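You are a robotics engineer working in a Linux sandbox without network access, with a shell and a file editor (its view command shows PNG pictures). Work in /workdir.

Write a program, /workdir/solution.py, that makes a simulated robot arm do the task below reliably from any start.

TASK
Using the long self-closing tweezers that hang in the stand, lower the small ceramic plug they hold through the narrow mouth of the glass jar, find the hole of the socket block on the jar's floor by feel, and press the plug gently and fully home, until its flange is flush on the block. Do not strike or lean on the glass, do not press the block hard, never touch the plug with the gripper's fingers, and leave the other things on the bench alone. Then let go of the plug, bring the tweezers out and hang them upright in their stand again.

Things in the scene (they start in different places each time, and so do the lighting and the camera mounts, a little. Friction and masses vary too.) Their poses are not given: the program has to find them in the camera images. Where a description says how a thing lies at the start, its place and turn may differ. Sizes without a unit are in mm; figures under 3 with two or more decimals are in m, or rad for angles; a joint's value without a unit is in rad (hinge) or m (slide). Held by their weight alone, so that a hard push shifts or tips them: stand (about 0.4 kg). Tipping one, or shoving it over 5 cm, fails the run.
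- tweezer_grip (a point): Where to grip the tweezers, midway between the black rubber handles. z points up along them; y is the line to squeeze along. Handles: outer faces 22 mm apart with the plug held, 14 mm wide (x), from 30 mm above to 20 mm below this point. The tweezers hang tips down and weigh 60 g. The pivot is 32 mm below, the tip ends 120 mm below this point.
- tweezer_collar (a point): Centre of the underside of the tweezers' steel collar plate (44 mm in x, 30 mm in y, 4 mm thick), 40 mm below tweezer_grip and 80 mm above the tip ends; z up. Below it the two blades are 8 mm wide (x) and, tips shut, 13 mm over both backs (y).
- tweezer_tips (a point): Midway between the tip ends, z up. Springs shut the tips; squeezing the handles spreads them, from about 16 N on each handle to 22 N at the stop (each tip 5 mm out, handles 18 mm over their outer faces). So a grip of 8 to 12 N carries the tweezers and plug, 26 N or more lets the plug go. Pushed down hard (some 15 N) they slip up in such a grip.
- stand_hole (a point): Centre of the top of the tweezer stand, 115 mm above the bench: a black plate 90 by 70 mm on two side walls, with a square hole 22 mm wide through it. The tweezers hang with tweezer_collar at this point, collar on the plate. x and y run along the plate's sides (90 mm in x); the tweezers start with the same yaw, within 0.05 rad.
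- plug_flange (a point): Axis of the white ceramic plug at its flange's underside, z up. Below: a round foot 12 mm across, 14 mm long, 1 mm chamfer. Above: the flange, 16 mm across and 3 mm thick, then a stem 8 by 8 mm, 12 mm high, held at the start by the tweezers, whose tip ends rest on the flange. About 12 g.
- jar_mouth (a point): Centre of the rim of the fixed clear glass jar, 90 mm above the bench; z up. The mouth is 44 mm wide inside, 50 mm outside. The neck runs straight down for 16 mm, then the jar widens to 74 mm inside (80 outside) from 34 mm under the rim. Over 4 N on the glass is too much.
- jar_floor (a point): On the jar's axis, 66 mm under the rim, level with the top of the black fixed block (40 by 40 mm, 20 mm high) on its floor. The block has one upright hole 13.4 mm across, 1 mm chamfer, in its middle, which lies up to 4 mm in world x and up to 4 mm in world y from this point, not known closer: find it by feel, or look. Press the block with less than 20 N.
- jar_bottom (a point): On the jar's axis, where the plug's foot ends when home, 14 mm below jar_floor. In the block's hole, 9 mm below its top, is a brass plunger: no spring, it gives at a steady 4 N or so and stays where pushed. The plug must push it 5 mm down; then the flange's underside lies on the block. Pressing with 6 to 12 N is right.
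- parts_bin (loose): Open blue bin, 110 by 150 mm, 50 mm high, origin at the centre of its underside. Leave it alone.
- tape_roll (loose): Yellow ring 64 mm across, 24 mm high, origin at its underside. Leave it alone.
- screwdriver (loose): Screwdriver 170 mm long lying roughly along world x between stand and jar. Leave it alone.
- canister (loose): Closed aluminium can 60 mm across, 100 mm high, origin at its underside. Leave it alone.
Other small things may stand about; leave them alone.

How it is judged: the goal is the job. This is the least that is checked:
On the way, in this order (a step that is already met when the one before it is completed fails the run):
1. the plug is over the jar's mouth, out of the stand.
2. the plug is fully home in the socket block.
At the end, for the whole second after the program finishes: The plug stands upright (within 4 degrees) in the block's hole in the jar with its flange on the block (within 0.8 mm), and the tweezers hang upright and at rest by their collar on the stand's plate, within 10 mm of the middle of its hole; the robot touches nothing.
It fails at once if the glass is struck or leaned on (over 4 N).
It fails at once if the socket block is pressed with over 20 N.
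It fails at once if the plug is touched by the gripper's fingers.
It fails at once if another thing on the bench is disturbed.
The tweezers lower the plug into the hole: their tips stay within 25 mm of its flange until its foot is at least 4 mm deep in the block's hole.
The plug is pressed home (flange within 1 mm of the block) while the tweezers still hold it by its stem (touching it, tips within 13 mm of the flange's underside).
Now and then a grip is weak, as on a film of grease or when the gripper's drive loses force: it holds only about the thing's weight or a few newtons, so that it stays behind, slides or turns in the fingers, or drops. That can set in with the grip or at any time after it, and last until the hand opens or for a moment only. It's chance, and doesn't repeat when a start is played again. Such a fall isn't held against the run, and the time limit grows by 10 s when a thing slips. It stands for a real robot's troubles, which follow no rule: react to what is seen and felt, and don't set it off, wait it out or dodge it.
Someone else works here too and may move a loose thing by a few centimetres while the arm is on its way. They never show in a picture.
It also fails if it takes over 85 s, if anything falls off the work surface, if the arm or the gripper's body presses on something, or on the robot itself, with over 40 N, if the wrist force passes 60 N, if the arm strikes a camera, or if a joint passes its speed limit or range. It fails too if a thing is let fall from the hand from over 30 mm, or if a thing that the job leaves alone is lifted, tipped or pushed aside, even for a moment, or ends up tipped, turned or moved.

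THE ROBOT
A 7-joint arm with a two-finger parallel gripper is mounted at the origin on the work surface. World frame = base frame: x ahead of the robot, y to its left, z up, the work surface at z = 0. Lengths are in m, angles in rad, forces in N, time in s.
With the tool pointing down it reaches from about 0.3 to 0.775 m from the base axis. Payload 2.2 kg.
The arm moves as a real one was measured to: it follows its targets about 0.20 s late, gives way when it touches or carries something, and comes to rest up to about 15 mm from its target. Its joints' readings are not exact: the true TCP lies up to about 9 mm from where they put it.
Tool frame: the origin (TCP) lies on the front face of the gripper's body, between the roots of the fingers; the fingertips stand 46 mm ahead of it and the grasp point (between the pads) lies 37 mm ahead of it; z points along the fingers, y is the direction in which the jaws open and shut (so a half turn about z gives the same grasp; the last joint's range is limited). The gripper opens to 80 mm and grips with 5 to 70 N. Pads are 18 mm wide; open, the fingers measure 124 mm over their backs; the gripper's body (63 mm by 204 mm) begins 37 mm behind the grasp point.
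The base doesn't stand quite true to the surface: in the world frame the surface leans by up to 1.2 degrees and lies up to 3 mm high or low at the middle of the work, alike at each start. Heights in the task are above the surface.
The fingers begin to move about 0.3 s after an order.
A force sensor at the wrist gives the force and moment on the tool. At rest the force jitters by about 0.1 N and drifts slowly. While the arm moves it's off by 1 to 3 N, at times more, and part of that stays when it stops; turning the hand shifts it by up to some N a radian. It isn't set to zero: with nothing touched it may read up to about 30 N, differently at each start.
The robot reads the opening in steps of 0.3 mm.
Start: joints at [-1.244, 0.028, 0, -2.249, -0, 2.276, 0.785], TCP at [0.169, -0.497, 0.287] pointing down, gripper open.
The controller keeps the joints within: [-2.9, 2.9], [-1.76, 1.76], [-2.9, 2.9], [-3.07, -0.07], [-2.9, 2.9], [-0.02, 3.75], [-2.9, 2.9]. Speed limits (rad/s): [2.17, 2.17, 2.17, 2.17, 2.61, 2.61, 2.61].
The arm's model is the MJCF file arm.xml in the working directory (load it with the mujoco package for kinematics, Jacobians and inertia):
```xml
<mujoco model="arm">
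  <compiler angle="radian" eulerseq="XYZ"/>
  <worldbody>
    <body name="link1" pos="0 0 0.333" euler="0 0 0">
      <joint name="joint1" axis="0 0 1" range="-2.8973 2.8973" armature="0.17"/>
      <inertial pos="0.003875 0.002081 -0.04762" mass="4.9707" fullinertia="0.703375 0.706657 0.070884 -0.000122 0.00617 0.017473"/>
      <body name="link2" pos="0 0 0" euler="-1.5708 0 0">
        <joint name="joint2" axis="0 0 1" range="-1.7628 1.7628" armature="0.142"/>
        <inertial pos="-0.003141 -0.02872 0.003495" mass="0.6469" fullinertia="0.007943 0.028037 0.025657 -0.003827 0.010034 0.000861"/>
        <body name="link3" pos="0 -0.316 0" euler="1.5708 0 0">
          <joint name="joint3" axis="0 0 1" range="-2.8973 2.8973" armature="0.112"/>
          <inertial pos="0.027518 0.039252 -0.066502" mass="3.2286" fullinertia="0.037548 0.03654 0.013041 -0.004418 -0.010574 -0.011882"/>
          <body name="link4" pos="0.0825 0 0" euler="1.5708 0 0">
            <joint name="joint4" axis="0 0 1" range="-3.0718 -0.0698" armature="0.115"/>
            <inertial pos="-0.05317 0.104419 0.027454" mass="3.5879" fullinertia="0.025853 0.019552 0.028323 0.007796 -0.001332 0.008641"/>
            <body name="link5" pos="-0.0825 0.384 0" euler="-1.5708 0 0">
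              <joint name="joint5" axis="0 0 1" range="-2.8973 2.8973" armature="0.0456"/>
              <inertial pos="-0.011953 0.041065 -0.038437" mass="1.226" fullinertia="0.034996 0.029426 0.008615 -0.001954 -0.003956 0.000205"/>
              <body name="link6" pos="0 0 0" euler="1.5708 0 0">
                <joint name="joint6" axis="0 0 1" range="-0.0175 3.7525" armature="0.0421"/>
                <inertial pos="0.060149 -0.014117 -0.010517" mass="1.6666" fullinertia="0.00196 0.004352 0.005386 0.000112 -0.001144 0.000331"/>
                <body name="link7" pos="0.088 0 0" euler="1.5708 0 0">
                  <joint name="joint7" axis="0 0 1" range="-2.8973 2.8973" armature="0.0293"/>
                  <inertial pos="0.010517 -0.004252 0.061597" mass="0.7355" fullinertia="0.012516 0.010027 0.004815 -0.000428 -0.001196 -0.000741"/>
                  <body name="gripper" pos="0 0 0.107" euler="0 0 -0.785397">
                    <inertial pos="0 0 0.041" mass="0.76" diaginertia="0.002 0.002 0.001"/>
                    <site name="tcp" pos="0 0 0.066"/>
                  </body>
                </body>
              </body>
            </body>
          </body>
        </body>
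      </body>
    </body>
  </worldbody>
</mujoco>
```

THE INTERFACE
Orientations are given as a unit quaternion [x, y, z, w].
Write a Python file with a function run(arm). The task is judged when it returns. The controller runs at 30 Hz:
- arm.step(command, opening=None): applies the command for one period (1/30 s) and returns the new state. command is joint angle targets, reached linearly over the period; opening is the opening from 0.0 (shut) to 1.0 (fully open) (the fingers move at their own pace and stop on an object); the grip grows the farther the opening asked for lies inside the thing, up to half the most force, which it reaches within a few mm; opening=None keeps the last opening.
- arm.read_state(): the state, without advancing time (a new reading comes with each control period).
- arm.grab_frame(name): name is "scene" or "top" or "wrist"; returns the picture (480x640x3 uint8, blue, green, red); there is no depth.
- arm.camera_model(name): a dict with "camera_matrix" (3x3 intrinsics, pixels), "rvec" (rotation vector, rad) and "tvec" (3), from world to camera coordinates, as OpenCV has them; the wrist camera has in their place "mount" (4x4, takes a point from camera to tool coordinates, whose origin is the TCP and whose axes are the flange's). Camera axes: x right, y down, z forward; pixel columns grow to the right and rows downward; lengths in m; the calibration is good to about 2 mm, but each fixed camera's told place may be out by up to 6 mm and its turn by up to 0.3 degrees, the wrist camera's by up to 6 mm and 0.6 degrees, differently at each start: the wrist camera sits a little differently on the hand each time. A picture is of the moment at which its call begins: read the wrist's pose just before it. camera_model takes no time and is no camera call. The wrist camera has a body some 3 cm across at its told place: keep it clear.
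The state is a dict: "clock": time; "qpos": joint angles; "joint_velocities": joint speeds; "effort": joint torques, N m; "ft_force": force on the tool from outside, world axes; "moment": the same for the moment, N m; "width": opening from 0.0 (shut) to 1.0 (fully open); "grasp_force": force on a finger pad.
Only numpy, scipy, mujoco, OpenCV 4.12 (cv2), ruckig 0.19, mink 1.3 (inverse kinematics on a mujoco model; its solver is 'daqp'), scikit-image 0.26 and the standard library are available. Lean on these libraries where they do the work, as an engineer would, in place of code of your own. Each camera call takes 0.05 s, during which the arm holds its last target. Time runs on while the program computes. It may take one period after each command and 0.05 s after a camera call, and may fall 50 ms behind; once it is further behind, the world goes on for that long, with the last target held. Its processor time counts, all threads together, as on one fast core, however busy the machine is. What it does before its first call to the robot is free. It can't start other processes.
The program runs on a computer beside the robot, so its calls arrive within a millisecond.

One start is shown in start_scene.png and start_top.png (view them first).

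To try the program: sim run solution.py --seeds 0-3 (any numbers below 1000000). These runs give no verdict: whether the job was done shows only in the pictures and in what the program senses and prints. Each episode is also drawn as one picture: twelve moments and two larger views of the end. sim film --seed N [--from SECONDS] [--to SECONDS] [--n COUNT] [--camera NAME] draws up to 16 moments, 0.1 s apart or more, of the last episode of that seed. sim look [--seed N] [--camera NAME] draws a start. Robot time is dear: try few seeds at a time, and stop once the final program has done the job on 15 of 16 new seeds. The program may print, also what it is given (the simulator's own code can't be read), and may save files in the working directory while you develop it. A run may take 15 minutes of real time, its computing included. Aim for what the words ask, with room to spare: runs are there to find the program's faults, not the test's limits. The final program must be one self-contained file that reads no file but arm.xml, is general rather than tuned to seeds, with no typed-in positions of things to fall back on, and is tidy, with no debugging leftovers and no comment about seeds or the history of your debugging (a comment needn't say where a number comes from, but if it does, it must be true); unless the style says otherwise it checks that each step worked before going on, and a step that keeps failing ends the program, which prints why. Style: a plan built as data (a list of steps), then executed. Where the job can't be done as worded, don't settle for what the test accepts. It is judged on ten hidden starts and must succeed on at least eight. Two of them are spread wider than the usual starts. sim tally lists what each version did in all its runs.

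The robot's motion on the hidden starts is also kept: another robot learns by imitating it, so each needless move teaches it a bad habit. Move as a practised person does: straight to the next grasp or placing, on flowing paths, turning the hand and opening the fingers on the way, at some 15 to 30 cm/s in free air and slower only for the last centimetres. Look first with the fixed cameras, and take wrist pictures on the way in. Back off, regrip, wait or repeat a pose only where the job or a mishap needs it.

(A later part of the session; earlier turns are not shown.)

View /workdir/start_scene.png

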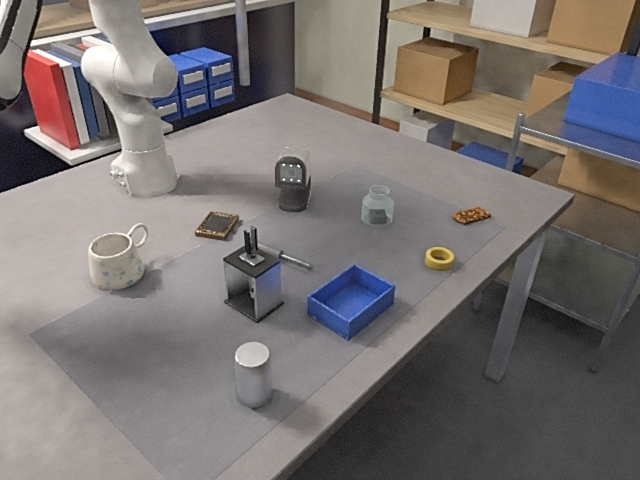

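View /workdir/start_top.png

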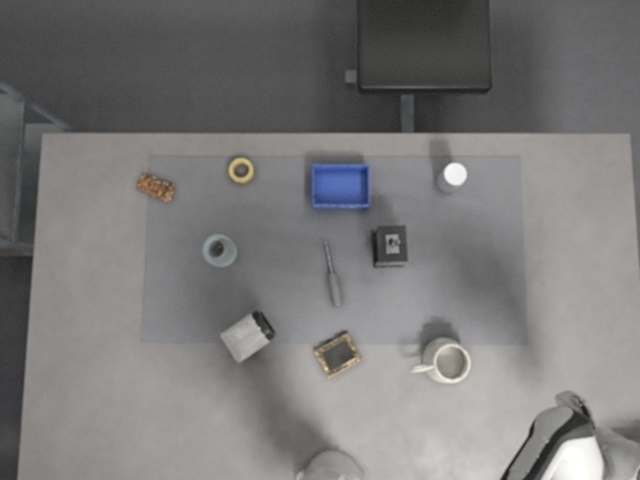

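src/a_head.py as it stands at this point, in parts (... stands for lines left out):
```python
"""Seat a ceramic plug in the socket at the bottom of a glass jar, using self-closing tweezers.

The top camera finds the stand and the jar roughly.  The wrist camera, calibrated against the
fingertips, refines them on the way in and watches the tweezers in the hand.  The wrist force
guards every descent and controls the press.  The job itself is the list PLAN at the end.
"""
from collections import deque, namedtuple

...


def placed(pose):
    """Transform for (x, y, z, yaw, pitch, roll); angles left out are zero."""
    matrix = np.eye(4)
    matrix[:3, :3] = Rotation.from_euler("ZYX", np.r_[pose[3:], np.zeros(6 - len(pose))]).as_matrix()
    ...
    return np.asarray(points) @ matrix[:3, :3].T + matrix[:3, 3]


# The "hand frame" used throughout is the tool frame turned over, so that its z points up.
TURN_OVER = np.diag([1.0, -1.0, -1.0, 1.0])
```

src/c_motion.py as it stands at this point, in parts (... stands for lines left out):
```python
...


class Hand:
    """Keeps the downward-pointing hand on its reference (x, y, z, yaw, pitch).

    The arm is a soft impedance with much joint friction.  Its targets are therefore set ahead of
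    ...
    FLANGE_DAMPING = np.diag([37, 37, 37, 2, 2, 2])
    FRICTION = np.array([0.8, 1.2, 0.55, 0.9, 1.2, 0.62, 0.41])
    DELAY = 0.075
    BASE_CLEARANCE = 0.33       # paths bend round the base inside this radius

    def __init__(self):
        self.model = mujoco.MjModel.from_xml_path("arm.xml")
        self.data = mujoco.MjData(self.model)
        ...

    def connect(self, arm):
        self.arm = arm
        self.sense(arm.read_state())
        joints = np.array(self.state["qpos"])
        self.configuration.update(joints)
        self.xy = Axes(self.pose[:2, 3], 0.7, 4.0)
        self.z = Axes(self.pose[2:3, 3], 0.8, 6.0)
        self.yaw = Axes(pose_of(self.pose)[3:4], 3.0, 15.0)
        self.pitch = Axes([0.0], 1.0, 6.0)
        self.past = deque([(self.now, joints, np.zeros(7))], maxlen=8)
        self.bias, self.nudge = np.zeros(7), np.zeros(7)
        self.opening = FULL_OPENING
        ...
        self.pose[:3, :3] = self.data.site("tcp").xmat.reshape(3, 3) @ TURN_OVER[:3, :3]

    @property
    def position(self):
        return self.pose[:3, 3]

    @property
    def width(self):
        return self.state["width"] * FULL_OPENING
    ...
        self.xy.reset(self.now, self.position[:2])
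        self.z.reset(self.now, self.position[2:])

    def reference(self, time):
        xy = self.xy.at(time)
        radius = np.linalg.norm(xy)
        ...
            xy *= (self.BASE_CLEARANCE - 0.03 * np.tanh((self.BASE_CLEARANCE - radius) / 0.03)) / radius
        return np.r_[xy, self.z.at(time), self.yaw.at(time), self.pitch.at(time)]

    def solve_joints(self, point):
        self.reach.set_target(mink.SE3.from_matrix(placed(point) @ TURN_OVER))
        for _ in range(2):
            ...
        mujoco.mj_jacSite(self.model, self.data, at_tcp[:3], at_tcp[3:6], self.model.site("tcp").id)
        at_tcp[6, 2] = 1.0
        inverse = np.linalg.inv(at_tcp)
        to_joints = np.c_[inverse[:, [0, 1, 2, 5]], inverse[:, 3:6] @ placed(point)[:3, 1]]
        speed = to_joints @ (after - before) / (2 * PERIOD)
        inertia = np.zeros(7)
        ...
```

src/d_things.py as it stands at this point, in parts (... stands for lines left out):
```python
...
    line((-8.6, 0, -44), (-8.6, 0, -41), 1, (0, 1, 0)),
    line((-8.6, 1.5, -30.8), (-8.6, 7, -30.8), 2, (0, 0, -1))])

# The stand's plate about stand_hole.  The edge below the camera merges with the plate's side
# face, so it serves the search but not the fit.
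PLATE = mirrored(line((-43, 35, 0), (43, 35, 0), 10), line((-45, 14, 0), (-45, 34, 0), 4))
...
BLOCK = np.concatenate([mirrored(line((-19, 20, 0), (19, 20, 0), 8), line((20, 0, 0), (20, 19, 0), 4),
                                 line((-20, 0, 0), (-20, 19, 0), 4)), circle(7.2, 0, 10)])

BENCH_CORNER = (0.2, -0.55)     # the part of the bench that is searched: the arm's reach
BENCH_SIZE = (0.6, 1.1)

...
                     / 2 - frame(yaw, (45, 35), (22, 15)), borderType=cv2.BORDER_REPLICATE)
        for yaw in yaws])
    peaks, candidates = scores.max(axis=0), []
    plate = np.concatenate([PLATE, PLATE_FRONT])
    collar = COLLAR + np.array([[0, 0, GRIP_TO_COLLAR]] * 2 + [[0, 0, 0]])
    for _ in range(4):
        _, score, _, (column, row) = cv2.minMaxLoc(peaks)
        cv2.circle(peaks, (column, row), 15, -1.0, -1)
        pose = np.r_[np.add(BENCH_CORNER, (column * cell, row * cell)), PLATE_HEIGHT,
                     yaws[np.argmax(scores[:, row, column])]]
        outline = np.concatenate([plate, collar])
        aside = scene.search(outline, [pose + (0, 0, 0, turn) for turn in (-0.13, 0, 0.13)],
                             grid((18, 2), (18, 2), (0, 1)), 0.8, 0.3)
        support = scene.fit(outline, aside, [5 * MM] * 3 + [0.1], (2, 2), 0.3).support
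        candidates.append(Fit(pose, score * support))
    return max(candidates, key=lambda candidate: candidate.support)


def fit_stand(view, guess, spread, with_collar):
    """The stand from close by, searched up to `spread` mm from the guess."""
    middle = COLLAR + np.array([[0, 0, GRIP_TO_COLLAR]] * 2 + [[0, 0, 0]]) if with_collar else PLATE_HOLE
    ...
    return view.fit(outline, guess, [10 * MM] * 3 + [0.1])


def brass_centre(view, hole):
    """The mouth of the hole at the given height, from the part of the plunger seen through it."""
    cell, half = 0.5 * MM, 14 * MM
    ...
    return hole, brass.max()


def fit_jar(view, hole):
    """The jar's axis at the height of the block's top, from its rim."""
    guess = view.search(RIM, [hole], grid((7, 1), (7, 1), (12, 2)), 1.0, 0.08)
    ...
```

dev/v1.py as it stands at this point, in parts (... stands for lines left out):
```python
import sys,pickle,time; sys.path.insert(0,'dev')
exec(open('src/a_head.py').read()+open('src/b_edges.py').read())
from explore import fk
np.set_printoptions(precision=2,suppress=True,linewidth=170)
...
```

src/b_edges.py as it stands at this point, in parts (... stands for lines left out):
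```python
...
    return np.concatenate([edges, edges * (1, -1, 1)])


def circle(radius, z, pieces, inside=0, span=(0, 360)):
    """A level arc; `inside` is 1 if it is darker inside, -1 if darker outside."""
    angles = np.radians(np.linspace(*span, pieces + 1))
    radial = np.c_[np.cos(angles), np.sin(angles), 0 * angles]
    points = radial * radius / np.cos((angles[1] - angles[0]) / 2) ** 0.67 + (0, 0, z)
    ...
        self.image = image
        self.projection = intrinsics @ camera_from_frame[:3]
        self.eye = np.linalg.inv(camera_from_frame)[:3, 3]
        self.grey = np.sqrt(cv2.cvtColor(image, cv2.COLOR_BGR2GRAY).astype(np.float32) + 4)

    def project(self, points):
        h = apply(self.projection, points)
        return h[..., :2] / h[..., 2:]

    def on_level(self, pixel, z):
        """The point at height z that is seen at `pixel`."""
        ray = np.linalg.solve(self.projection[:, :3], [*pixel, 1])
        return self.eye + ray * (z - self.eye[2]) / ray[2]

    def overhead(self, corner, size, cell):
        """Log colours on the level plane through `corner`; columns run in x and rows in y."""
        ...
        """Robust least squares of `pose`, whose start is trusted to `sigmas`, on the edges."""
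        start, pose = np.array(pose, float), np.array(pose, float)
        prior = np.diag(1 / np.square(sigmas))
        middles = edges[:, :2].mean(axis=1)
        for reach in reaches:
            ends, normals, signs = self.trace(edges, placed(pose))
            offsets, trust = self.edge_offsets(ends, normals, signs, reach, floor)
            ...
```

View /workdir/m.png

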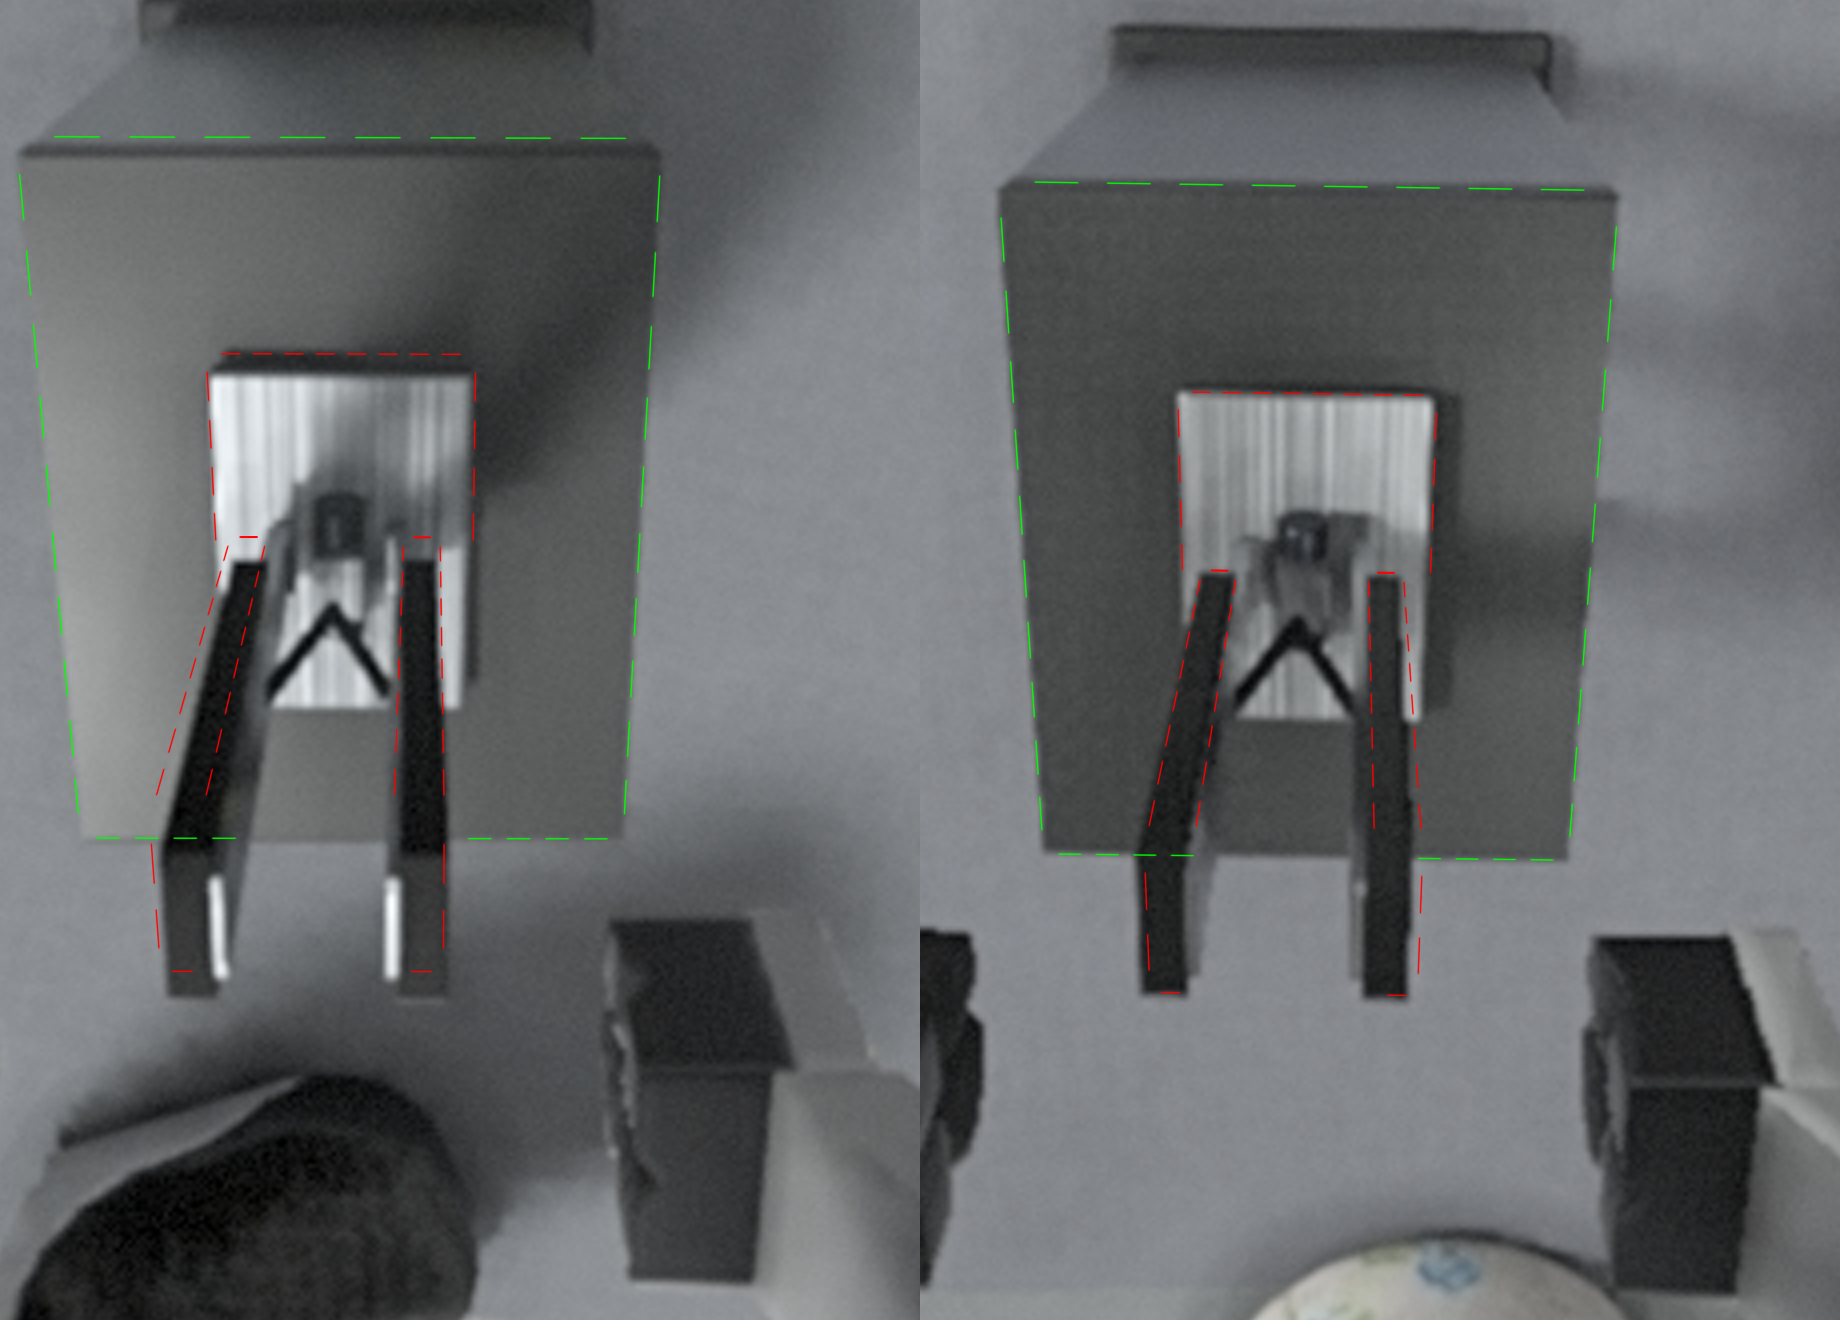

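```bash
cd /workdir; cat > src/a_head.py <<'E'
"""Seat a ceramic plug in the socket at the bottom of a glass jar, using self-closing tweezers.

The fixed cameras find the stand and the jar roughly.  The wrist camera, calibrated against the
fingertips, refines them on the way in and watches the tweezers in the hand.  The wrist force
guards the descents and controls the press.  The job itself is the list PLAN at the end.
"""
from collections import Counter, deque, namedtuple

import cv2
import mink
import mujoco
import numpy as np
import ruckig
from scipy.spatial.transform import Rotation

cv2.setNumThreads(1)

MM = 1e-3
PERIOD = 1 / 30

# The things, from their descriptions.
PLATE_HEIGHT = 115 * MM         # top of the stand above the bench
BLOCK_HEIGHT = 24 * MM          # top of the socket block above the bench
BLOCK_TO_RIM = 66 * MM
PLUNGER_DEPTH = 9 * MM
HOME_DEPTH = 14 * MM
HANDLE_WIDTH = 22 * MM
PIVOT = 32 * MM                 # lengths down the tweezers from their grip point
COLLAR = 40 * MM
TIPS = 120 * MM
FOOT = 137 * MM                 # the end of the held plug's foot
TWEEZER_WEIGHT = 0.65

# The gripper.
GRASP_POINT = 37 * MM
FULL_OPENING = 80 * MM

# The "hand frame" used throughout is the tool frame turned over, so that its z points up.
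TURN_OVER = np.diag([1.0, -1.0, -1.0, 1.0])


def placed(pose):
    """Transform for (x, y, z, yaw, pitch, roll); angles left out are zero."""
    angles = np.r_[pose[3:], np.zeros(6 - len(pose))]
    matrix = np.eye(4)
    matrix[:3, :3] = Rotation.from_euler("ZYX", angles).as_matrix()
    matrix[:3, 3] = pose[:3]
    return matrix


def pose_of(matrix):
    return np.r_[matrix[:3, 3], Rotation.from_matrix(matrix[:3, :3]).as_euler("ZYX")]


def apply(matrix, points):
    return np.asarray(points) @ matrix[:3, :3].T + matrix[:3, 3]


def down(pose, length):
    """The point `length` below the origin of a pose, along its own axis."""
    return apply(placed(pose), (0, 0, -length))


def apart(a, b):
    """Level distance between two points."""
    return np.linalg.norm(a[:2] - b[:2])


E
python - <<'E'
s=open('src/c_motion.py').read()
s=s.replace("(x, y, z, yaw, pitch).","(x, y, z, yaw, pitch, roll).")
s=s.replace("        self.pitch = Axes([0.0], 1.0, 6.0)\n","        self.tilt = Axes([0.0, 0.0], 1.5, 10.0)\n")
s=s.replace("    BASE_CLEARANCE = 0.33       # paths bend round the base inside this radius\n","    BASE_CLEARANCE = 0.33       # paths bend round the base inside this radius\n    TILT_CENTRE = GRASP_POINT + TIPS    # the hand tilts about a point this far below it\n")
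s=s.replace('''        self.sense(arm.read_state())
        joints = np.array(self.state["qpos"])''','''        self.sense(arm.read_state())
        joints = np.array(self.state["qpos"])''')
s=s.replace('''    def position(self):
        return self.pose[:3, 3]
''','''    def position(self):
        """Where the hand is, in the terms of the reference's x, y and z."""
        return self.pose[:3, 3] - self.swing(np.r_[self.yaw.at(self.now), self.tilt.at(self.now)])
''')
a=s.index("    def reference("); b=s.index("    def solve_joints")
s=s[:a]+'''    def swing(self, angles):
        """How far tilting to the given (yaw, pitch, roll) moves the TCP."""
        return down(np.r_[0, 0, -self.TILT_CENTRE, angles], -self.TILT_CENTRE)

    def goal_for(self, point, target):
        """The x, y and z that put a point of the hand frame on `target` once the hand has turned."""
        angles = np.r_[self.yaw.goal, self.tilt.goal]
        return target[:3] - apply(placed(np.r_[self.swing(angles), angles]), point)

    def reference(self, time):
        xy = self.xy.at(time)
        radius = np.linalg.norm(xy)
        inside = self.BASE_CLEARANCE - radius
        if inside > 0:
            xy *= (self.BASE_CLEARANCE - 0.03 * np.tanh(inside / 0.03)) / radius
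        angles = np.r_[self.yaw.at(time), self.tilt.at(time)]
        return np.r_[np.r_[xy, self.z.at(time)] + self.swing(angles), angles]

'''+s[b:]
s=s.replace("inverse[:, 3:6] @ placed(point)[:3, 1]]","inverse[:, 3:6] @ placed(point)[:3, [1, 0]]]")
open('src/c_motion.py','w').write(s)

s=open('src/d_things.py').read()
a=s.index("# The stand's plate about"); b=s.index("BENCH_CORNER = ")
s=s[:a]+'''# The stand about stand_hole.
PLATE_EDGES = mirrored(line((-43, 35, 0), (43, 35, 0), 10), line((-45, 14, 0), (-45, 34, 0), 4),
                       line((45, 0, -2), (45, 33, -2), 4))

# The tweezers and the held plug's stem about tweezer_grip.  Repeating an edge adds to its weight.
COLLAR_EDGES = mirrored(line((21.7, 0, -36), (21.7, 13, -36), 4),
                        line((0, 14.8, -36), (20, 14.8, -36), 3))
HANDLE_EDGES = mirrored(line((7, 10.8, -19), (7, 10.8, -12), 2, (0, -1, 0)),
                        line((7, 7.1, -19), (7, 7.1, 10), 3, (0, 1, 0)),
                        *[line((7, 7.6, -19.7), (7, 10.4, -19.7), 1, (0, 0, 1))] * 4)
HANDLE_TOP_EDGES = mirrored(line((7, 10.8, -10), (7, 10.8, 28), 4, (0, -1, 0)),
                            line((-6, 10.8, 30), (6, 10.8, 30), 2, (0, -1, 0)),
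                            *[line((-7, 8, 30), (-7, 10.4, 30), 1, (1, 0, 0))] * 3)
TIP_EDGES = mirrored(*[line((4, 4.5, -120), (4, 6, -120), 1, (0, 0, 1))] * 3,
                     line((4, 4, -119), (4, 4, -109), 2, (0, 1, 0)))
STEM_EDGES = mirrored(*[line((-4, 0, -108), (-4, 3.5, -108), 1, (-1, 0, 0))] * 2)
STANDING_EDGES = np.concatenate([COLLAR_EDGES, HANDLE_EDGES, HANDLE_TOP_EDGES])

# The jar about jar_floor; the block and the seated plug's flange about the mouth of the hole.
RIM_EDGES = np.concatenate([circle(22, 66, 24, 1), circle(25, 66, 24, -1)])
BLOCK_EDGES = np.concatenate([
    mirrored(line((-19, 20, 0), (19, 20, 0), 8), line((20, 0, 0), (20, 19, 0), 4),
             line((-20, 0, 0), (-20, 19, 0), 4)),
    circle(7.2, 0, 10)])
FLANGE_EDGES = circle(8, 2, 12, -1)

'''+s[b:]
s=s.replace('''    plate = np.concatenate([PLATE, PLATE_FRONT])
    collar = COLLAR + np.array([[0, 0, GRIP_TO_COLLAR]] * 2 + [[0, 0, 0]])
''','').replace("        outline = np.concatenate([plate, collar])\n","").replace("scene.search(outline","scene.search(OCCUPIED_STAND_EDGES").replace("scene.fit(outline","scene.fit(OCCUPIED_STAND_EDGES")
s=s.replace("\n# The jar about jar_floor;","OCCUPIED_STAND_EDGES = np.concatenate([PLATE_EDGES, moved(COLLAR_EDGES, (0, 0, COLLAR))])\n\n# The jar about jar_floor;")
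a=s.index("def fit_stand"); b=s.index("def brass_centre")
s=s[:a]+'''def fit_stand(view, guess, spread, occupied):
    """The stand from close by, searched up to `spread` mm from the guess."""
    if spread:
        poses = [guess + (0, 0, 0, turn) for turn in (-0.14, -0.07, 0, 0.07, 0.14)]
        guess = view.search(OCCUPIED_STAND_EDGES if occupied else PLATE_EDGES, poses,
                            grid((spread, 3), (spread, 3), (8, 8)), 2.5)
    return view.fit(PLATE_EDGES, guess, [10 * MM] * 3 + [0.1])


def fit_hanging(view, stand, turn):
    """The tweezers hanging in the stand, turned by about `turn` against it."""
    poses = [np.r_[stand + (0, 0, COLLAR, turn + more), 0, 0] for more in (-0.08, 0, 0.08)]
    guess = view.search(STANDING_EDGES, poses, grid((7, 1), (5, 1), (0, 1)), 1.2)
    return view.fit(STANDING_EDGES, guess, [3 * MM, 3 * MM, 0.5 * MM, 0.05, 0.012, 0.012], (4, 3, 2))


def fit_in_jar(view, hole, yaw):
    """The tweezers standing in the jar, upright or leaning on its neck."""
    leans = np.arange(-0.28, 0.29, 0.056)
    poses = [np.r_[down(np.r_[hole, yaw + turn, pitch, roll], -TIPS - 9 * MM), yaw + turn, pitch, roll]
             for turn in (-0.2, 0, 0.2) for pitch in leans for roll in leans]
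    guess = view.search(STANDING_EDGES, poses, grid((14, 2), (14, 2), (9, 4.5)), 2.0)
    return view.fit(STANDING_EDGES, guess, [5 * MM] * 3 + [0.2, 0.1, 0.1], (6, 4, 3, 2))


def held_edges(spread, with_tips, with_plug):
    """What the wrist camera sees of the held tweezers when each tip is `spread` out."""
    blades = np.concatenate([HANDLE_EDGES] + [TIP_EDGES] * with_tips)
    y, z = blades[:, :2, 1], blades[:, :2, 2]
    y += np.sign(y) * spread * (-z - PIVOT) / (TIPS - PIVOT)
    return np.concatenate([COLLAR_EDGES, blades] + [STEM_EDGES] * (with_tips and with_plug))


def fit_held(view, edges, last, anchor):
    """The tweezers in the hand frame.  They mostly slide and swing; the rest stays near `anchor`."""
    sigmas = [0.4 * MM, 0.5 * MM, 3 * MM, 0.01, 0.04, 0.01]
    fit = view.fit(edges, np.r_[anchor[:2], last[2], anchor[3], last[4], anchor[5]], sigmas, (4, 2, 2))
    if fit.support > 0.7:
        return fit
    poses = [np.r_[0, anchor[1], -GRASP_POINT - 12 * MM, anchor[3], pitch, anchor[5]]
             for pitch in np.arange(-0.4, 0.41, 0.025)]
    guess = view.search(edges, poses, grid((8, 2), (0, 1), (21, 1.5)), 1.3)
    slipped = view.fit(edges, guess, [2 * MM] + sigmas[1:], (4, 2, 2))
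    return slipped if slipped.support > fit.support + 0.15 else fit


'''+s[b:]
a=s.index("def fit_jar")
s=s[:a]+'''def fit_socket(view, hole):
    """The jar's axis at the height of the block's top, and the block's pose, with their support."""
    hole, _ = brass_centre(view, hole)
    guess = view.search(RIM_EDGES, [hole], grid((7, 1), (7, 1), (12, 2)), 1.0, 0.08)
    jar = view.fit(RIM_EDGES, guess, [10 * MM] * 3, (2, 2), 0.05)
    hole, _ = brass_centre(view, view.on_level(view.project(hole), jar.pose[2]))
    poses = [np.r_[hole, yaw] for yaw in np.radians(np.arange(0, 90, 4))]
    guess = view.search(BLOCK_EDGES, poses, grid((2, 1), (2, 1), (0, 1)), 1.0, 0.08)
    block = view.fit(BLOCK_EDGES, guess, [2 * MM, 2 * MM, 0.3 * MM, 0.05], (2, 2), 0.05)
    return jar, block if block.support > 0.45 else Fit(np.r_[hole, 0], block.support)


'''
open('src/d_things.py','w').write(s)

s=open('src/b_edges.py').read()
s=s.replace('''def circle(radius, z, pieces, inside=0, span=(0, 360)):
    """A level arc; `inside` is 1 if it is darker inside, -1 if darker outside."""
    angles = np.radians(np.linspace(*span, pieces + 1))''','''def moved(edges, offset):
    return edges + np.array([offset, offset, (0, 0, 0)])


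def circle(radius, z, pieces, inside=0):
    """A level circle; `inside` is 1 if it is darker inside, -1 if darker outside."""
    angles = np.linspace(0, 2 * np.pi, pieces + 1)''')
s=s.replace('''        self.grey = np.sqrt(cv2.cvtColor(image, cv2.COLOR_BGR2GRAY).astype(np.float32) + 4)
''','''        self.grey = np.sqrt(cv2.cvtColor(image, cv2.COLOR_BGR2GRAY).astype(np.float32) + 4)
        self.covered = np.zeros(image.shape[:2], np.uint8)

    def cover(self, points):
        """Leave out of all fits what lies behind the hull of these points."""
        cv2.fillConvexPoly(self.covered, cv2.convexHull(self.project(points).astype(np.int32)), 1)

    def shows(self, point, margin):
        u, v = self.project(point[:3])
        return margin < u < self.image.shape[1] - margin and margin < v < self.image.shape[0] - margin
''')
s=s.replace('''        middles = edges[:, :2].mean(axis=1)
''','''        pixels = self.project(apply(placed(pose), edges[:, :2].mean(axis=1))).astype(np.float32)
        hidden = cv2.remap(self.covered, pixels[None], None, cv2.INTER_NEAREST, borderValue=1)[0]
        edges = edges[hidden == 0]
        if len(edges) < 8:
            return Fit(pose, 0.0)
        middles = edges[:, :2].mean(axis=1)
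''')
open('src/b_edges.py','w').write(s)
E
cat > src/e_job.py <<'E'
# ---------------------------------------------------------------------------------------------
# The steps of the job
# ---------------------------------------------------------------------------------------------

TRAVEL_SPEED = 0.27
LIFT_SPEED = 0.16
LOWER_SPEED = 0.11
TOUCH_SPEED = 0.018
CARRY_HEIGHT = 150 * MM         # of the tweezers' lowest point above the bench
LOOK_HEIGHT = 125 * MM          # of the hand above the grip point of standing tweezers
CLEAR_OPENING = 42 * MM
GRIP_PER_METRE = 15e3           # grip gained by asking for an opening inside the handles
CARRY_GRIP = 9.5
PINCH_LIMIT = 0.38              # grip times lever about the pivot (N m) that still keeps the plug
FEELING_FORCE = 5.0
PRESS_FORCE = 8.5
BUMP_FORCE = 6.0
SLIP = 4 * MM

# Shapes that the held tweezers and the fingers hide from the wrist camera, about tweezer_grip.
HIDING = [np.array([(x, y, z) for x in (-a, a) for y in (-b, b) for z in heights]) * MM
          for a, b, heights in ((9, 10, (-137, -40)), (24, 17, (-40, -36)), (10, 30, (-10, 20)))]


class Failure(Exception):
    """A step did not work."""


class Dropped(Failure):
    """The tweezers have left the hand."""


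class Job:
    """What is known of the scene, and the actions of which the plan is made."""

    def __init__(self, arm):
        self.arm = arm
        self.hand = Hand()
        self.hand.connect(arm)
        camera = arm.camera_model("wrist")
        self.intrinsics = np.array(camera["camera_matrix"])
        self.mount = TURN_OVER @ camera["mount"]
        self.last_look = 0.0
        self.stand = None           # x, y, z and yaw of stand_hole
        self.hole = None            # the mouth of the block's hole
        self.sockets = []           # sightings of the jar and the block
        self.place = "stand"        # where the tweezers last stood
        self.resting = None         # their pose there
        self.held = None            # their pose in the hand frame
        self.gripped = None         # the same when the grip was taken
        self.unseen = 0             # pictures in a row that did not show them in the hand
        self.first_touch = np.inf   # the least depth at which the plug has met resistance
        self.feelings = []          # shifts yet to be tried in feeling for the hole
        self.presses = 0
        self.seated = False

    # Moving and looking -----------------------------------------------------------------------

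    def follow(self, done, look=None, every=0.25, timeout=8.0):
        """Keep moving until `done()`, calling `look` now and then."""
        hand = self.hand
        deadline = hand.now + timeout
        while not done():
            if hand.now > deadline:
                raise Failure("it took too long")
            if look and hand.now - self.last_look > every:
                self.last_look = hand.now
                look()
            else:
                hand.tick()

    def arriving(self, axes, within):
        return axes.time_left(self.hand.now) < within

    def picture(self):
        """One wrist picture, as a view of the world and a view of the hand frame."""
        hand = self.hand
        hand.tick(lead=0.025)       # evens out the hold during the camera call
        pose = hand.pose
        image = self.arm.grab_frame("wrist")
        hand.sense(self.arm.read_state())
        return (View(image, self.intrinsics, np.linalg.inv(pose @ self.mount)),
                View(image, self.intrinsics, np.linalg.inv(self.mount)))

    def local(self, length):
        """The point `length` down the held tweezers, or down from the grasp point if none are."""
        return down((0, 0, -GRASP_POINT) if self.held is None else self.held, length)

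    def point(self, length):
        return apply(self.hand.pose, self.local(length))

    def steer(self, length, target, speed=TRAVEL_SPEED):
        """Send a point of the tweezers over the target."""
        hand = self.hand
        goal = hand.goal_for(self.local(length), target)[:2]
        if apart(goal, hand.xy.goal) > 0.25 * MM:
            hand.xy.aim(hand.now, goal, speed)

    def bring(self, length, height, speed, final_velocity=0.0):
        """Send a point of the tweezers to a height."""
        hand = self.hand
        goal = hand.goal_for(self.local(length), np.array([0, 0, height]))[2]
        hand.z.aim(hand.now, goal, speed, final_velocity)

    def turn(self, yaw, over):
        """Turn the hand as near to `yaw` as the last joint allows above the given place."""
        bearing = np.arctan2(over[1], over[0])
        self.hand.yaw.aim(self.hand.now, np.clip(yaw, bearing - 1.9, bearing + 3.4), 1.2)

    def level(self, pitch, roll):
        """Tilt the hand so, unless the tilt is too slight to matter."""
        tilt = np.array([0.0 if abs(angle) < 0.05 else angle for angle in (pitch, roll)])
        if np.abs(tilt - self.hand.tilt.goal).max() > 0.015:
            self.hand.tilt.aim(self.hand.now, np.clip(tilt, -0.4, 0.4), 0.5)

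    def descend(self, length, target, gate, tolerance, end, final_velocity, look):
        """Lower a point of the tweezers to `end` above `target()`.

        It passes the height `gate` above the target only if lined up within `tolerance`.
        """
        hand = self.hand
        hand.tare()
        aimed = None

        def down_there():
            nonlocal aimed
            if hand.wrench[2] > BUMP_FORCE:
                raise Failure("bumped into something")
            point, goal = self.point(length), target()
            near_gate = gate - 2 * MM < point[2] - goal[2] < gate + 22 * MM
            wait = near_gate and apart(point, goal) > tolerance and not self.arriving(hand.xy, 0.15)
            wish = (gate, 0.0) if wait else (end, final_velocity)
            height = hand.goal_for(self.local(length), goal + (0, 0, wish[0]))[2]
            revise = abs(height - hand.z.goal[0]) > 0.5 * MM and not self.arriving(hand.z, 0.35)
            if wish != aimed or revise:
                aimed = wish
                hand.z.aim(hand.now, height, LOWER_SPEED, wish[1])
            return not wait and self.arriving(hand.z, -0.1 if final_velocity else 0.4)

        self.follow(down_there, look, 0.16)

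    # The tweezers in the hand -----------------------------------------------------------------

    @property
    def lever(self):
        """From the pads down to the tweezers' pivot."""
        return max(PIVOT - GRASP_POINT - self.held[2], 20 * MM)

    @property
    def slipped(self):
        slide, swing = np.abs(self.held - self.gripped)[[2, 4]]
        return slide > SLIP or swing > 0.08 or self.hand.grip < 4

    def squeeze(self, force):
        self.hand.opening = HANDLE_WIDTH + 0.05 * MM - force / GRIP_PER_METRE

    def watch(self):
        """Follow the tweezers in the hand; returns the picture as a view of the world."""
        hand = self.hand
        world, near = self.picture()
        tips = self.point(TIPS)
        in_stand = apart(tips, self.stand) < 20 * MM and tips[2] < self.stand[2] - 10 * MM
        spread = np.clip((HANDLE_WIDTH - hand.width) / 2 * (TIPS - PIVOT) / self.lever, 0, 5 * MM)
        spread = spread if spread > 1.5 * MM else 0.0
        edges = held_edges(spread, not in_stand, not self.seated)
        fit = fit_held(near, edges, self.held, self.gripped)
        empty = hand.grip < 0.1
        if fit.support > (0.65 if empty else 0.5):
            self.held, self.unseen = fit.pose, 0
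            if in_stand and abs(fit.pose[4] - self.gripped[4]) < 0.06:
                self.held[4] = self.gripped[4]
        else:
            self.unseen += 1
            if empty or (self.unseen > 3 and fit.support < 0.3):
                raise Dropped("the tweezers have left the hand")
        if self.slipped and not self.seated:
            self.squeeze(min(PINCH_LIMIT / self.lever, 12))
        if hand.insist:
            self.level(-self.held[4], 0)
        pose = np.linalg.inv(near_to_world(world, near))
        for shape in HIDING:
            world.cover(apply(near_to_world(world, near) @ placed(self.held), shape))
        return world

    # Actions ----------------------------------------------------------------------------------

    def survey(self):
        """Calibrate the wrist camera and find the stand and the jar with the fixed cameras."""
        image = self.arm.grab_frame("wrist")
        top, scene = fixed_view(self.arm, "top"), fixed_view(self.arm, "scene")
        mount = calibrate_mount(image, self.intrinsics, self.mount, self.hand.width)
        stand = spot_stand(top, scene)
        corner = (*BENCH_CORNER, BLOCK_HEIGHT - PLUNGER_DEPTH / 2)
        plunger, score = spot_plunger(top, corner, BENCH_SIZE, 3 * MM)
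        self.hand.tick()
        if mount.support < 0.35:
            raise Failure("the wrist camera does not show the fingertips")
        if stand.support < 0.06:
            raise Failure("the stand is not to be seen")
        if score < 0.015:
            raise Failure("the jar is not to be seen")
        self.mount, self.stand = mount.pose, stand.pose
        if self.stand[3] < np.arctan2(self.stand[1], self.stand[0]) - 1.7:
            self.stand[3] += np.pi
        self.hole = np.r_[plunger[:2], BLOCK_HEIGHT]
        self.resting = np.r_[self.stand + (0, 0, COLLAR, 0), 0, 0]

    def see_standing(self, world, spread):
        """Update the tweezers' pose where they stand; says whether they were seen."""
        if self.place == "jar":
            fit = world.fit(STANDING_EDGES, self.resting, [3 * MM] * 3 + [0.05] * 3, (6, 3, 2))
        else:
            stand = fit_stand(world, self.stand, spread, True)
            if stand.support < 0.45:
                return False
            fit = fit_hanging(world, stand.pose, self.resting[3] - self.stand[3])
            if fit.support > 0.45:
                if not self.sockets and apart(stand.pose, self.stand) < 25 * MM:
                    self.hole[:2] += (stand.pose - self.stand)[:2]     # the cameras' common error
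                self.stand = stand.pose
        if fit.support > 0.45:
            self.resting = fit.pose
        return fit.support > 0.45

    def reach(self):
        """Bring the open fingers round the handles."""
        hand = self.hand
        sightings = 0

        def aim():
            self.turn(self.resting[3], self.resting)
            self.level(*self.resting[4:])
            self.steer(0, self.resting)

        def look():
            nonlocal sightings
            height = self.point(0)[2] - self.resting[2]
            if apart(hand.position, self.resting) < 0.16 and (height > 25 * MM or not sightings):
                world, _ = self.picture()
                if world.shows(down(self.resting, COLLAR), 70):
                    sightings += self.see_standing(world, 45 if sightings < 2 else 0)
                    aim()

        hand.opening = CLEAR_OPENING
        aim()
        self.follow(lambda: self.arriving(hand.xy, 0.5 if sightings else -1.0), look, 0.15)
        if not sightings:
            raise Failure("the wrist camera does not show the tweezers")
        self.descend(0, lambda: self.resting[:3], 45 * MM, 7 * MM, 0.0, 0.0, look)

    def grip(self):
        """Close on the handles, gently enough for the tips to stay shut."""
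        hand = self.hand
        self.squeeze(CARRY_GRIP)
        start = hand.now
        self.follow(lambda: hand.grip > 7 or hand.now > start + 1.3)
        if hand.grip < 7:
            raise Failure(f"the grip is only {hand.grip:.1f} N")
        self.held = pose_of(np.linalg.inv(hand.pose) @ placed(self.resting))
        self.held[[1, 3, 5]] = 0    # the pads centre and square the handles
        self.gripped, self.unseen = self.held.copy(), 0
        hand.load = TWEEZER_WEIGHT

    def lift_out(self):
        """Lift the tweezers out of the stand, keeping the flange in the middle of its hole."""
        lowest = TIPS if self.seated else FOOT

        def look():
            world = self.watch()
            if self.slipped:
                raise Failure("the tweezers slip")
            if self.point(TIPS)[2] < self.stand[2] - 20 * MM:
                stand = world.fit(PLATE_EDGES, self.stand, [3 * MM, 3 * MM, 0.2 * MM, 0.02], (4, 2))
                self.steer(TIPS, stand.pose if stand.support > 0.5 else self.stand, 0.03)

        self.steer(TIPS, self.stand, 0.03)
        self.bring(lowest, self.stand[2] - PLATE_HEIGHT + CARRY_HEIGHT, LIFT_SPEED)
        self.follow(lambda: self.point(lowest)[2] > self.stand[2] - 5 * MM, look, 0.16)

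    def see_socket(self, world):
        """Update the hole: from the whole socket while the plug does not hide it, then from the rim."""
        if not self.sockets:
            corner = self.hole - (50 * MM, 50 * MM, PLUNGER_DEPTH / 2)
            spot, score = spot_plunger(world, corner, (100 * MM, 100 * MM), 1.5 * MM)
            if score < 0.015:
                return
            self.hole[:2] = spot[:2]
        if self.point(FOOT)[2] > self.hole[2] + 42 * MM:
            jar, block = fit_socket(world, self.hole)
            if jar.support < 0.4 or apart(jar.pose, block.pose) > 9 * MM:
                return
            self.sockets.append(np.r_[block.pose[:2] - jar.pose[:2], jar.pose[2]])
        elif self.sockets:
            shift = np.median(self.sockets[-6:], axis=0)[:2]
            jar = world.fit(RIM_EDGES, self.hole - np.r_[shift, 0], [2 * MM, 2 * MM, 0.1 * MM], (3, 2), 0.05)
            if jar.support < 0.4:
                return
        else:
            return
        self.hole = np.r_[jar.pose[:2], 0] + np.median(self.sockets[-6:], axis=0)

    def lower_into_jar(self):
        """Carry the plug to the jar and lower it through the mouth to just above the hole."""
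        hand = self.hand

        def look():
            world = self.watch()
            if apart(hand.position, self.hole) < 0.17 and world.shows(self.hole + (0, 0, BLOCK_TO_RIM), 60):
                self.see_socket(world)
            self.steer(FOOT, self.hole)

        self.turn(hand.yaw.goal[0], self.hole)
        self.steer(FOOT, self.hole)
        self.follow(lambda: self.arriving(hand.xy, 0.35 if self.sockets else -1.0), look, 0.2)
        if not self.sockets:
            raise Failure("the wrist camera does not show the socket")
        self.descend(FOOT, lambda: self.hole, BLOCK_TO_RIM + 6 * MM, 5 * MM, 6 * MM, -TOUCH_SPEED, look)

    def depth(self):
        return self.hole[2] - self.point(FOOT)[2]

    def side_force(self):
        """Level force on the plug, from the moment, which is the steadier signal."""
        moment = self.hand.wrench[3:]
        return np.array([-moment[1], moment[0]]) / (GRASP_POINT + FOOT)

    def press(self):
        """Touch down, give way sideways to the chamfers, and push until the flange is on the block."""
        hand = self.hand
        hand.tare()
        hand.z.reset(hand.now, hand.z.at(hand.now), -TOUCH_SPEED)
        self.follow(lambda: hand.wrench[2] > 2 or self.depth() > HOME_DEPTH + 9 * MM, self.watch, 0.4)
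        if hand.wrench[2] <= 2:
            raise Failure("the plug meets nothing")
        self.first_touch = min(self.first_touch, self.depth())
        self.presses += 1
        hand.insist, hand.push = False, 2.5
        heights, start = deque(maxlen=7), hand.now

        def stalled():
            force = PRESS_FORCE if self.depth() > 4 * MM or self.presses > 2 else FEELING_FORCE
            hand.z.reset(hand.now, hand.position[2:], -0.01)
            hand.push += np.clip(3 * (force + 0.5 - hand.wrench[2]), -20, 9) * PERIOD
            hand.push = min(hand.push, force + 4)
            side = self.side_force()
            size = np.linalg.norm(side)
            if size > 0.25:
                give = side / size * min(size - 0.25, 1) * 8 * MM * PERIOD
                hand.xy.aim(hand.now, hand.xy.goal + give, 0.02)
            heights.append(hand.position[2])
            still = len(heights) == heights.maxlen and np.ptp(heights) < 0.3 * MM
            settled = size < 0.4 or self.depth() > PLUNGER_DEPTH or hand.now > start + 1.5
            return still and settled and hand.wrench[2] > force - 0.7

        self.follow(stalled, self.watch, 0.45, timeout=5)
        self.watch()
        depth, stroke = self.depth(), self.depth() - self.first_touch
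        if depth < PLUNGER_DEPTH or (stroke < 3 * MM and not self.slipped and self.presses < 2):
            raise Failure(f"the plug stopped {depth / MM:.1f} mm deep")
        print(f"  home: {depth / MM:.1f} mm deep, {stroke / MM:.1f} mm after first touch, "
              f"{hand.wrench[2]:.1f} N")
        self.seated, self.place = True, "jar"

    def feel_beside(self):
        """Lift the plug off the block and move it to the next spot at which the hole may be."""
        hand = self.hand
        inside = self.depth() > 4 * MM
        if not self.feelings:
            side = self.side_force()
            first = np.arctan2(side[1], side[0])
            self.feelings = [self.hole + radius * np.array([np.cos(first + a), np.sin(first + a), 0])
                             for radius, count in ((3 * MM, 6), (5.5 * MM, 9))
                             for a in np.arange(count) * 2 * np.pi / count]
        hand.push, hand.insist = 0.0, True
        hand.z.reset(hand.now, hand.position[2:])
        hand.z.aim(hand.now, hand.position[2] + 5 * MM, 0.05)
        self.follow(lambda: self.arriving(hand.z, 0.1))
        if not inside:
            self.steer(FOOT, self.feelings.pop(0), 0.03)
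        self.follow(lambda: self.arriving(hand.xy, -0.1) and self.arriving(hand.z, -0.25))

    def release_plug(self):
        """Spread the tips while easing off the press."""
        hand = self.hand
        hand.z.reset(hand.now, hand.position[2:])
        slipped, start = self.slipped, hand.now
        if not slipped:
            hand.opening = 14 * MM

        def spread():
            return hand.grip > 26 and hand.width < HANDLE_WIDTH - 2.5 * MM

        def done():
            hand.push *= 0.7
            return hand.now > start + 0.2 if slipped else spread() or hand.now > start + 1.2

        self.follow(done)
        hand.push, hand.insist = 0.0, True
        if slipped:
            raise Failure("the tweezers have slipped")
        if not spread():
            raise Failure(f"the tips do not open at a grip of {hand.grip:.1f} N")

    def withdraw(self):
        """Lift the tweezers out of the jar and see that the plug stays."""
        hand = self.hand
        flange = self.hole[2] + 3 * MM
        if self.point(TIPS)[2] > flange + 15 * MM:
            self.steer(TIPS, self.hole, 0.05)

        def look():
            self.watch()
            if self.slipped and self.point(TIPS)[2] < flange + 6 * MM:
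                raise Failure("the tweezers stay behind")

        self.bring(TIPS, self.hole[2] - BLOCK_HEIGHT + CARRY_HEIGHT, LIFT_SPEED)
        self.follow(lambda: self.point(TIPS)[2] > flange + 10 * MM, look, 0.16)
        self.squeeze(CARRY_GRIP)
        self.follow(lambda: self.point(TIPS)[2] > self.hole[2] + BLOCK_TO_RIM - 15 * MM, look, 0.16)
        world = self.watch()
        guess = world.search(FLANGE_EDGES, [self.hole], grid((3, 1), (3, 1), (0, 1)), 1.0)
        plug = world.fit(FLANGE_EDGES, guess, [2 * MM, 2 * MM, 0.2 * MM], (2, 2))
        _, brass = brass_centre(world, self.hole)
        self.debug = plug, brass
        self.follow(lambda: self.point(TIPS)[2] > self.hole[2] + BLOCK_TO_RIM + 5 * MM, self.watch)

    def hang(self):
        """Carry the tweezers to the stand and lower them until the collar lies on the plate."""
        hand = self.hand
        sightings = 0

        def look():
            nonlocal sightings
            world = self.watch()
            if apart(hand.position, self.stand) < 0.1 and self.point(COLLAR)[2] > self.stand[2] + 30 * MM:
                stand = fit_stand(world, self.stand, 0 if sightings > 1 else 39, False)
                if stand.support > 0.55:
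                    self.stand, sightings = stand.pose, sightings + 1
            self.steer(TIPS, self.stand)

        self.turn(self.stand[3], self.stand)
        self.steer(TIPS, self.stand)
        self.follow(lambda: self.arriving(hand.xy, 0.2), look, 0.2)
        self.descend(TIPS, lambda: self.stand[:3], 6 * MM, 3 * MM, 4 * MM - TIPS + COLLAR,
                     -TOUCH_SPEED, look)
        self.settle()

    def settle(self):
        hand = self.hand
        hand.tare()
        self.follow(lambda: hand.wrench[2] > 1.8 or self.point(COLLAR)[2] < self.stand[2] - 4 * MM)
        hand.halt()
        self.place = "stand"

    def set_down(self):
        """Lower the tweezers back onto the stand's plate."""
        if self.point(COLLAR)[2] > self.stand[2] + 8 * MM:
            self.steer(TIPS, self.stand, 0.03)
            self.bring(COLLAR, self.stand[2] + 3 * MM, LOWER_SPEED, -TOUCH_SPEED)
            self.follow(lambda: self.arriving(self.hand.z, -0.1)
                        or self.point(COLLAR)[2] < self.stand[2] + 2 * MM, self.watch, 0.2)
            self.settle()

    def let_go(self):
        """Open the fingers where the tweezers are supported."""
        hand = self.hand
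        if self.held is not None:
            self.resting = pose_of(hand.pose @ placed(self.held))
        hand.opening = CLEAR_OPENING
        self.follow(lambda: hand.width > 27 * MM, timeout=2)
        self.held, hand.load = None, 0.0

    def clear_off(self):
        """Rise clear of the handles and see that the tweezers hang as they should."""
        hand = self.hand
        self.bring(0, self.stand[2] + COLLAR + 60 * MM, LIFT_SPEED)
        self.follow(lambda: self.arriving(hand.z, 0.05))
        if not self.see_standing(self.picture()[0], 9):
            raise Dropped("the tweezers do not hang in the stand")
        offset, lean = apart(self.resting, self.stand), np.linalg.norm(self.resting[4:])
        print(f"  hanging {offset / MM:.1f} mm from the middle, leaning {np.degrees(lean):.1f} degrees")
        if offset > 8 * MM or lean > 0.08:
            raise Failure("the tweezers hang askew")

    def back_off(self):
        """Rise to where the work can be seen afresh."""
        hand = self.hand
        hand.push, hand.insist = 0.0, True
        if self.held is None:
            hand.opening = CLEAR_OPENING
            self.bring(0, self.resting[2] + LOOK_HEIGHT, LIFT_SPEED)
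        else:
            self.bring(TIPS if self.seated else FOOT, CARRY_HEIGHT, LIFT_SPEED)
        self.follow(lambda: self.arriving(hand.z, 0.1))

    def find_dropped(self):
        """Look for the tweezers in the stand or the jar, whichever is the nearer."""
        hand = self.hand
        hand.push, hand.load, hand.insist, self.held = 0.0, 0.0, True, None
        hand.opening = CLEAR_OPENING
        self.follow(lambda: hand.width > 27 * MM, timeout=2)
        near_jar = apart(hand.position, self.hole) < apart(hand.position, self.stand)
        self.place, spot = ("jar", self.hole) if near_jar else ("stand", self.stand)
        self.bring(0, PLATE_HEIGHT + COLLAR + 90 * MM, LIFT_SPEED)
        self.follow(lambda: self.arriving(hand.z, 0.2))
        self.level(0, 0)
        self.steer(0, spot)
        self.follow(lambda: self.arriving(hand.xy, -0.2) and self.arriving(hand.z, -0.2))
        world, _ = self.picture()
        if near_jar:
            fit = fit_in_jar(world, self.hole, hand.yaw.goal[0])
        else:
            fit = max((fit_hanging(world, self.stand, turn) for turn in (-0.48, -0.24, 0, 0.24, 0.48)),
                      key=lambda fit: fit.support)
        if fit.support < 0.55:
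            raise Failure("the tweezers fell where they cannot be gripped from above")
        self.resting = fit.pose


# ---------------------------------------------------------------------------------------------
# The plan
# ---------------------------------------------------------------------------------------------

# When a step fails, its remedy is carried out and the plan goes on from `resume` (by default the
# step itself).  A step that has failed `tries` times ends the program.
Step = namedtuple("Step", "action remedy resume tries", defaults=((), None, 3))

REGRIP = (Job.let_go, Job.reach, Job.grip)

PLAN = [
    Step(Job.survey),
    Step(Job.reach, [Job.back_off]),
    Step(Job.grip, [Job.let_go], Job.reach, tries=4),
    Step(Job.lift_out, [Job.set_down, Job.let_go], Job.reach, tries=4),
    Step(Job.lower_into_jar, [Job.back_off]),
    Step(Job.press, [Job.feel_beside], tries=15),
    Step(Job.release_plug, REGRIP, tries=4),
    Step(Job.withdraw, REGRIP, Job.release_plug),
    Step(Job.hang, [Job.back_off], tries=4),
    Step(Job.let_go),
    Step(Job.clear_off, [Job.reach, Job.grip, Job.lift_out], Job.hang),
]

# Remedy and resumption after a drop, by where the tweezers are found and whether the plug is seated.
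AFTER_DROP = {
    ("stand", False): ((), Job.reach),
    ("stand", True): ((), Job.clear_off),
    ("jar", False): ((Job.reach, Job.grip, Job.back_off), Job.lower_into_jar),
    ("jar", True): ((Job.reach, Job.grip), Job.release_plug),
}


def execute(job):
    """Work through the plan; raises Failure with the reason if the job has to be given up."""
    actions = [step.action for step in PLAN]
    failures = Counter()
    index, remedy = 0, []
    while index < len(PLAN):
        step = PLAN[index]
        action = remedy.pop(0) if remedy else step.action
        print(f"{job.hand.now:5.1f} s  {action.__name__}")
        try:
            action(job)
        except Failure as failure:
            print(f"  failed: {failure}")
            job.hand.brake()
            failures[index] += 1
            if failures[index] >= step.tries:
                raise Failure(f"{action.__name__} keeps failing: {failure}") from None
            if isinstance(failure, Dropped):
                job.find_dropped()
                actions_first, resume = AFTER_DROP[job.place, job.seated]
            else:
                actions_first, resume = step.remedy, step.resume or step.action
            remedy, index = list(actions_first), actions.index(resume)


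def run(arm):
    pass
E
echo
```

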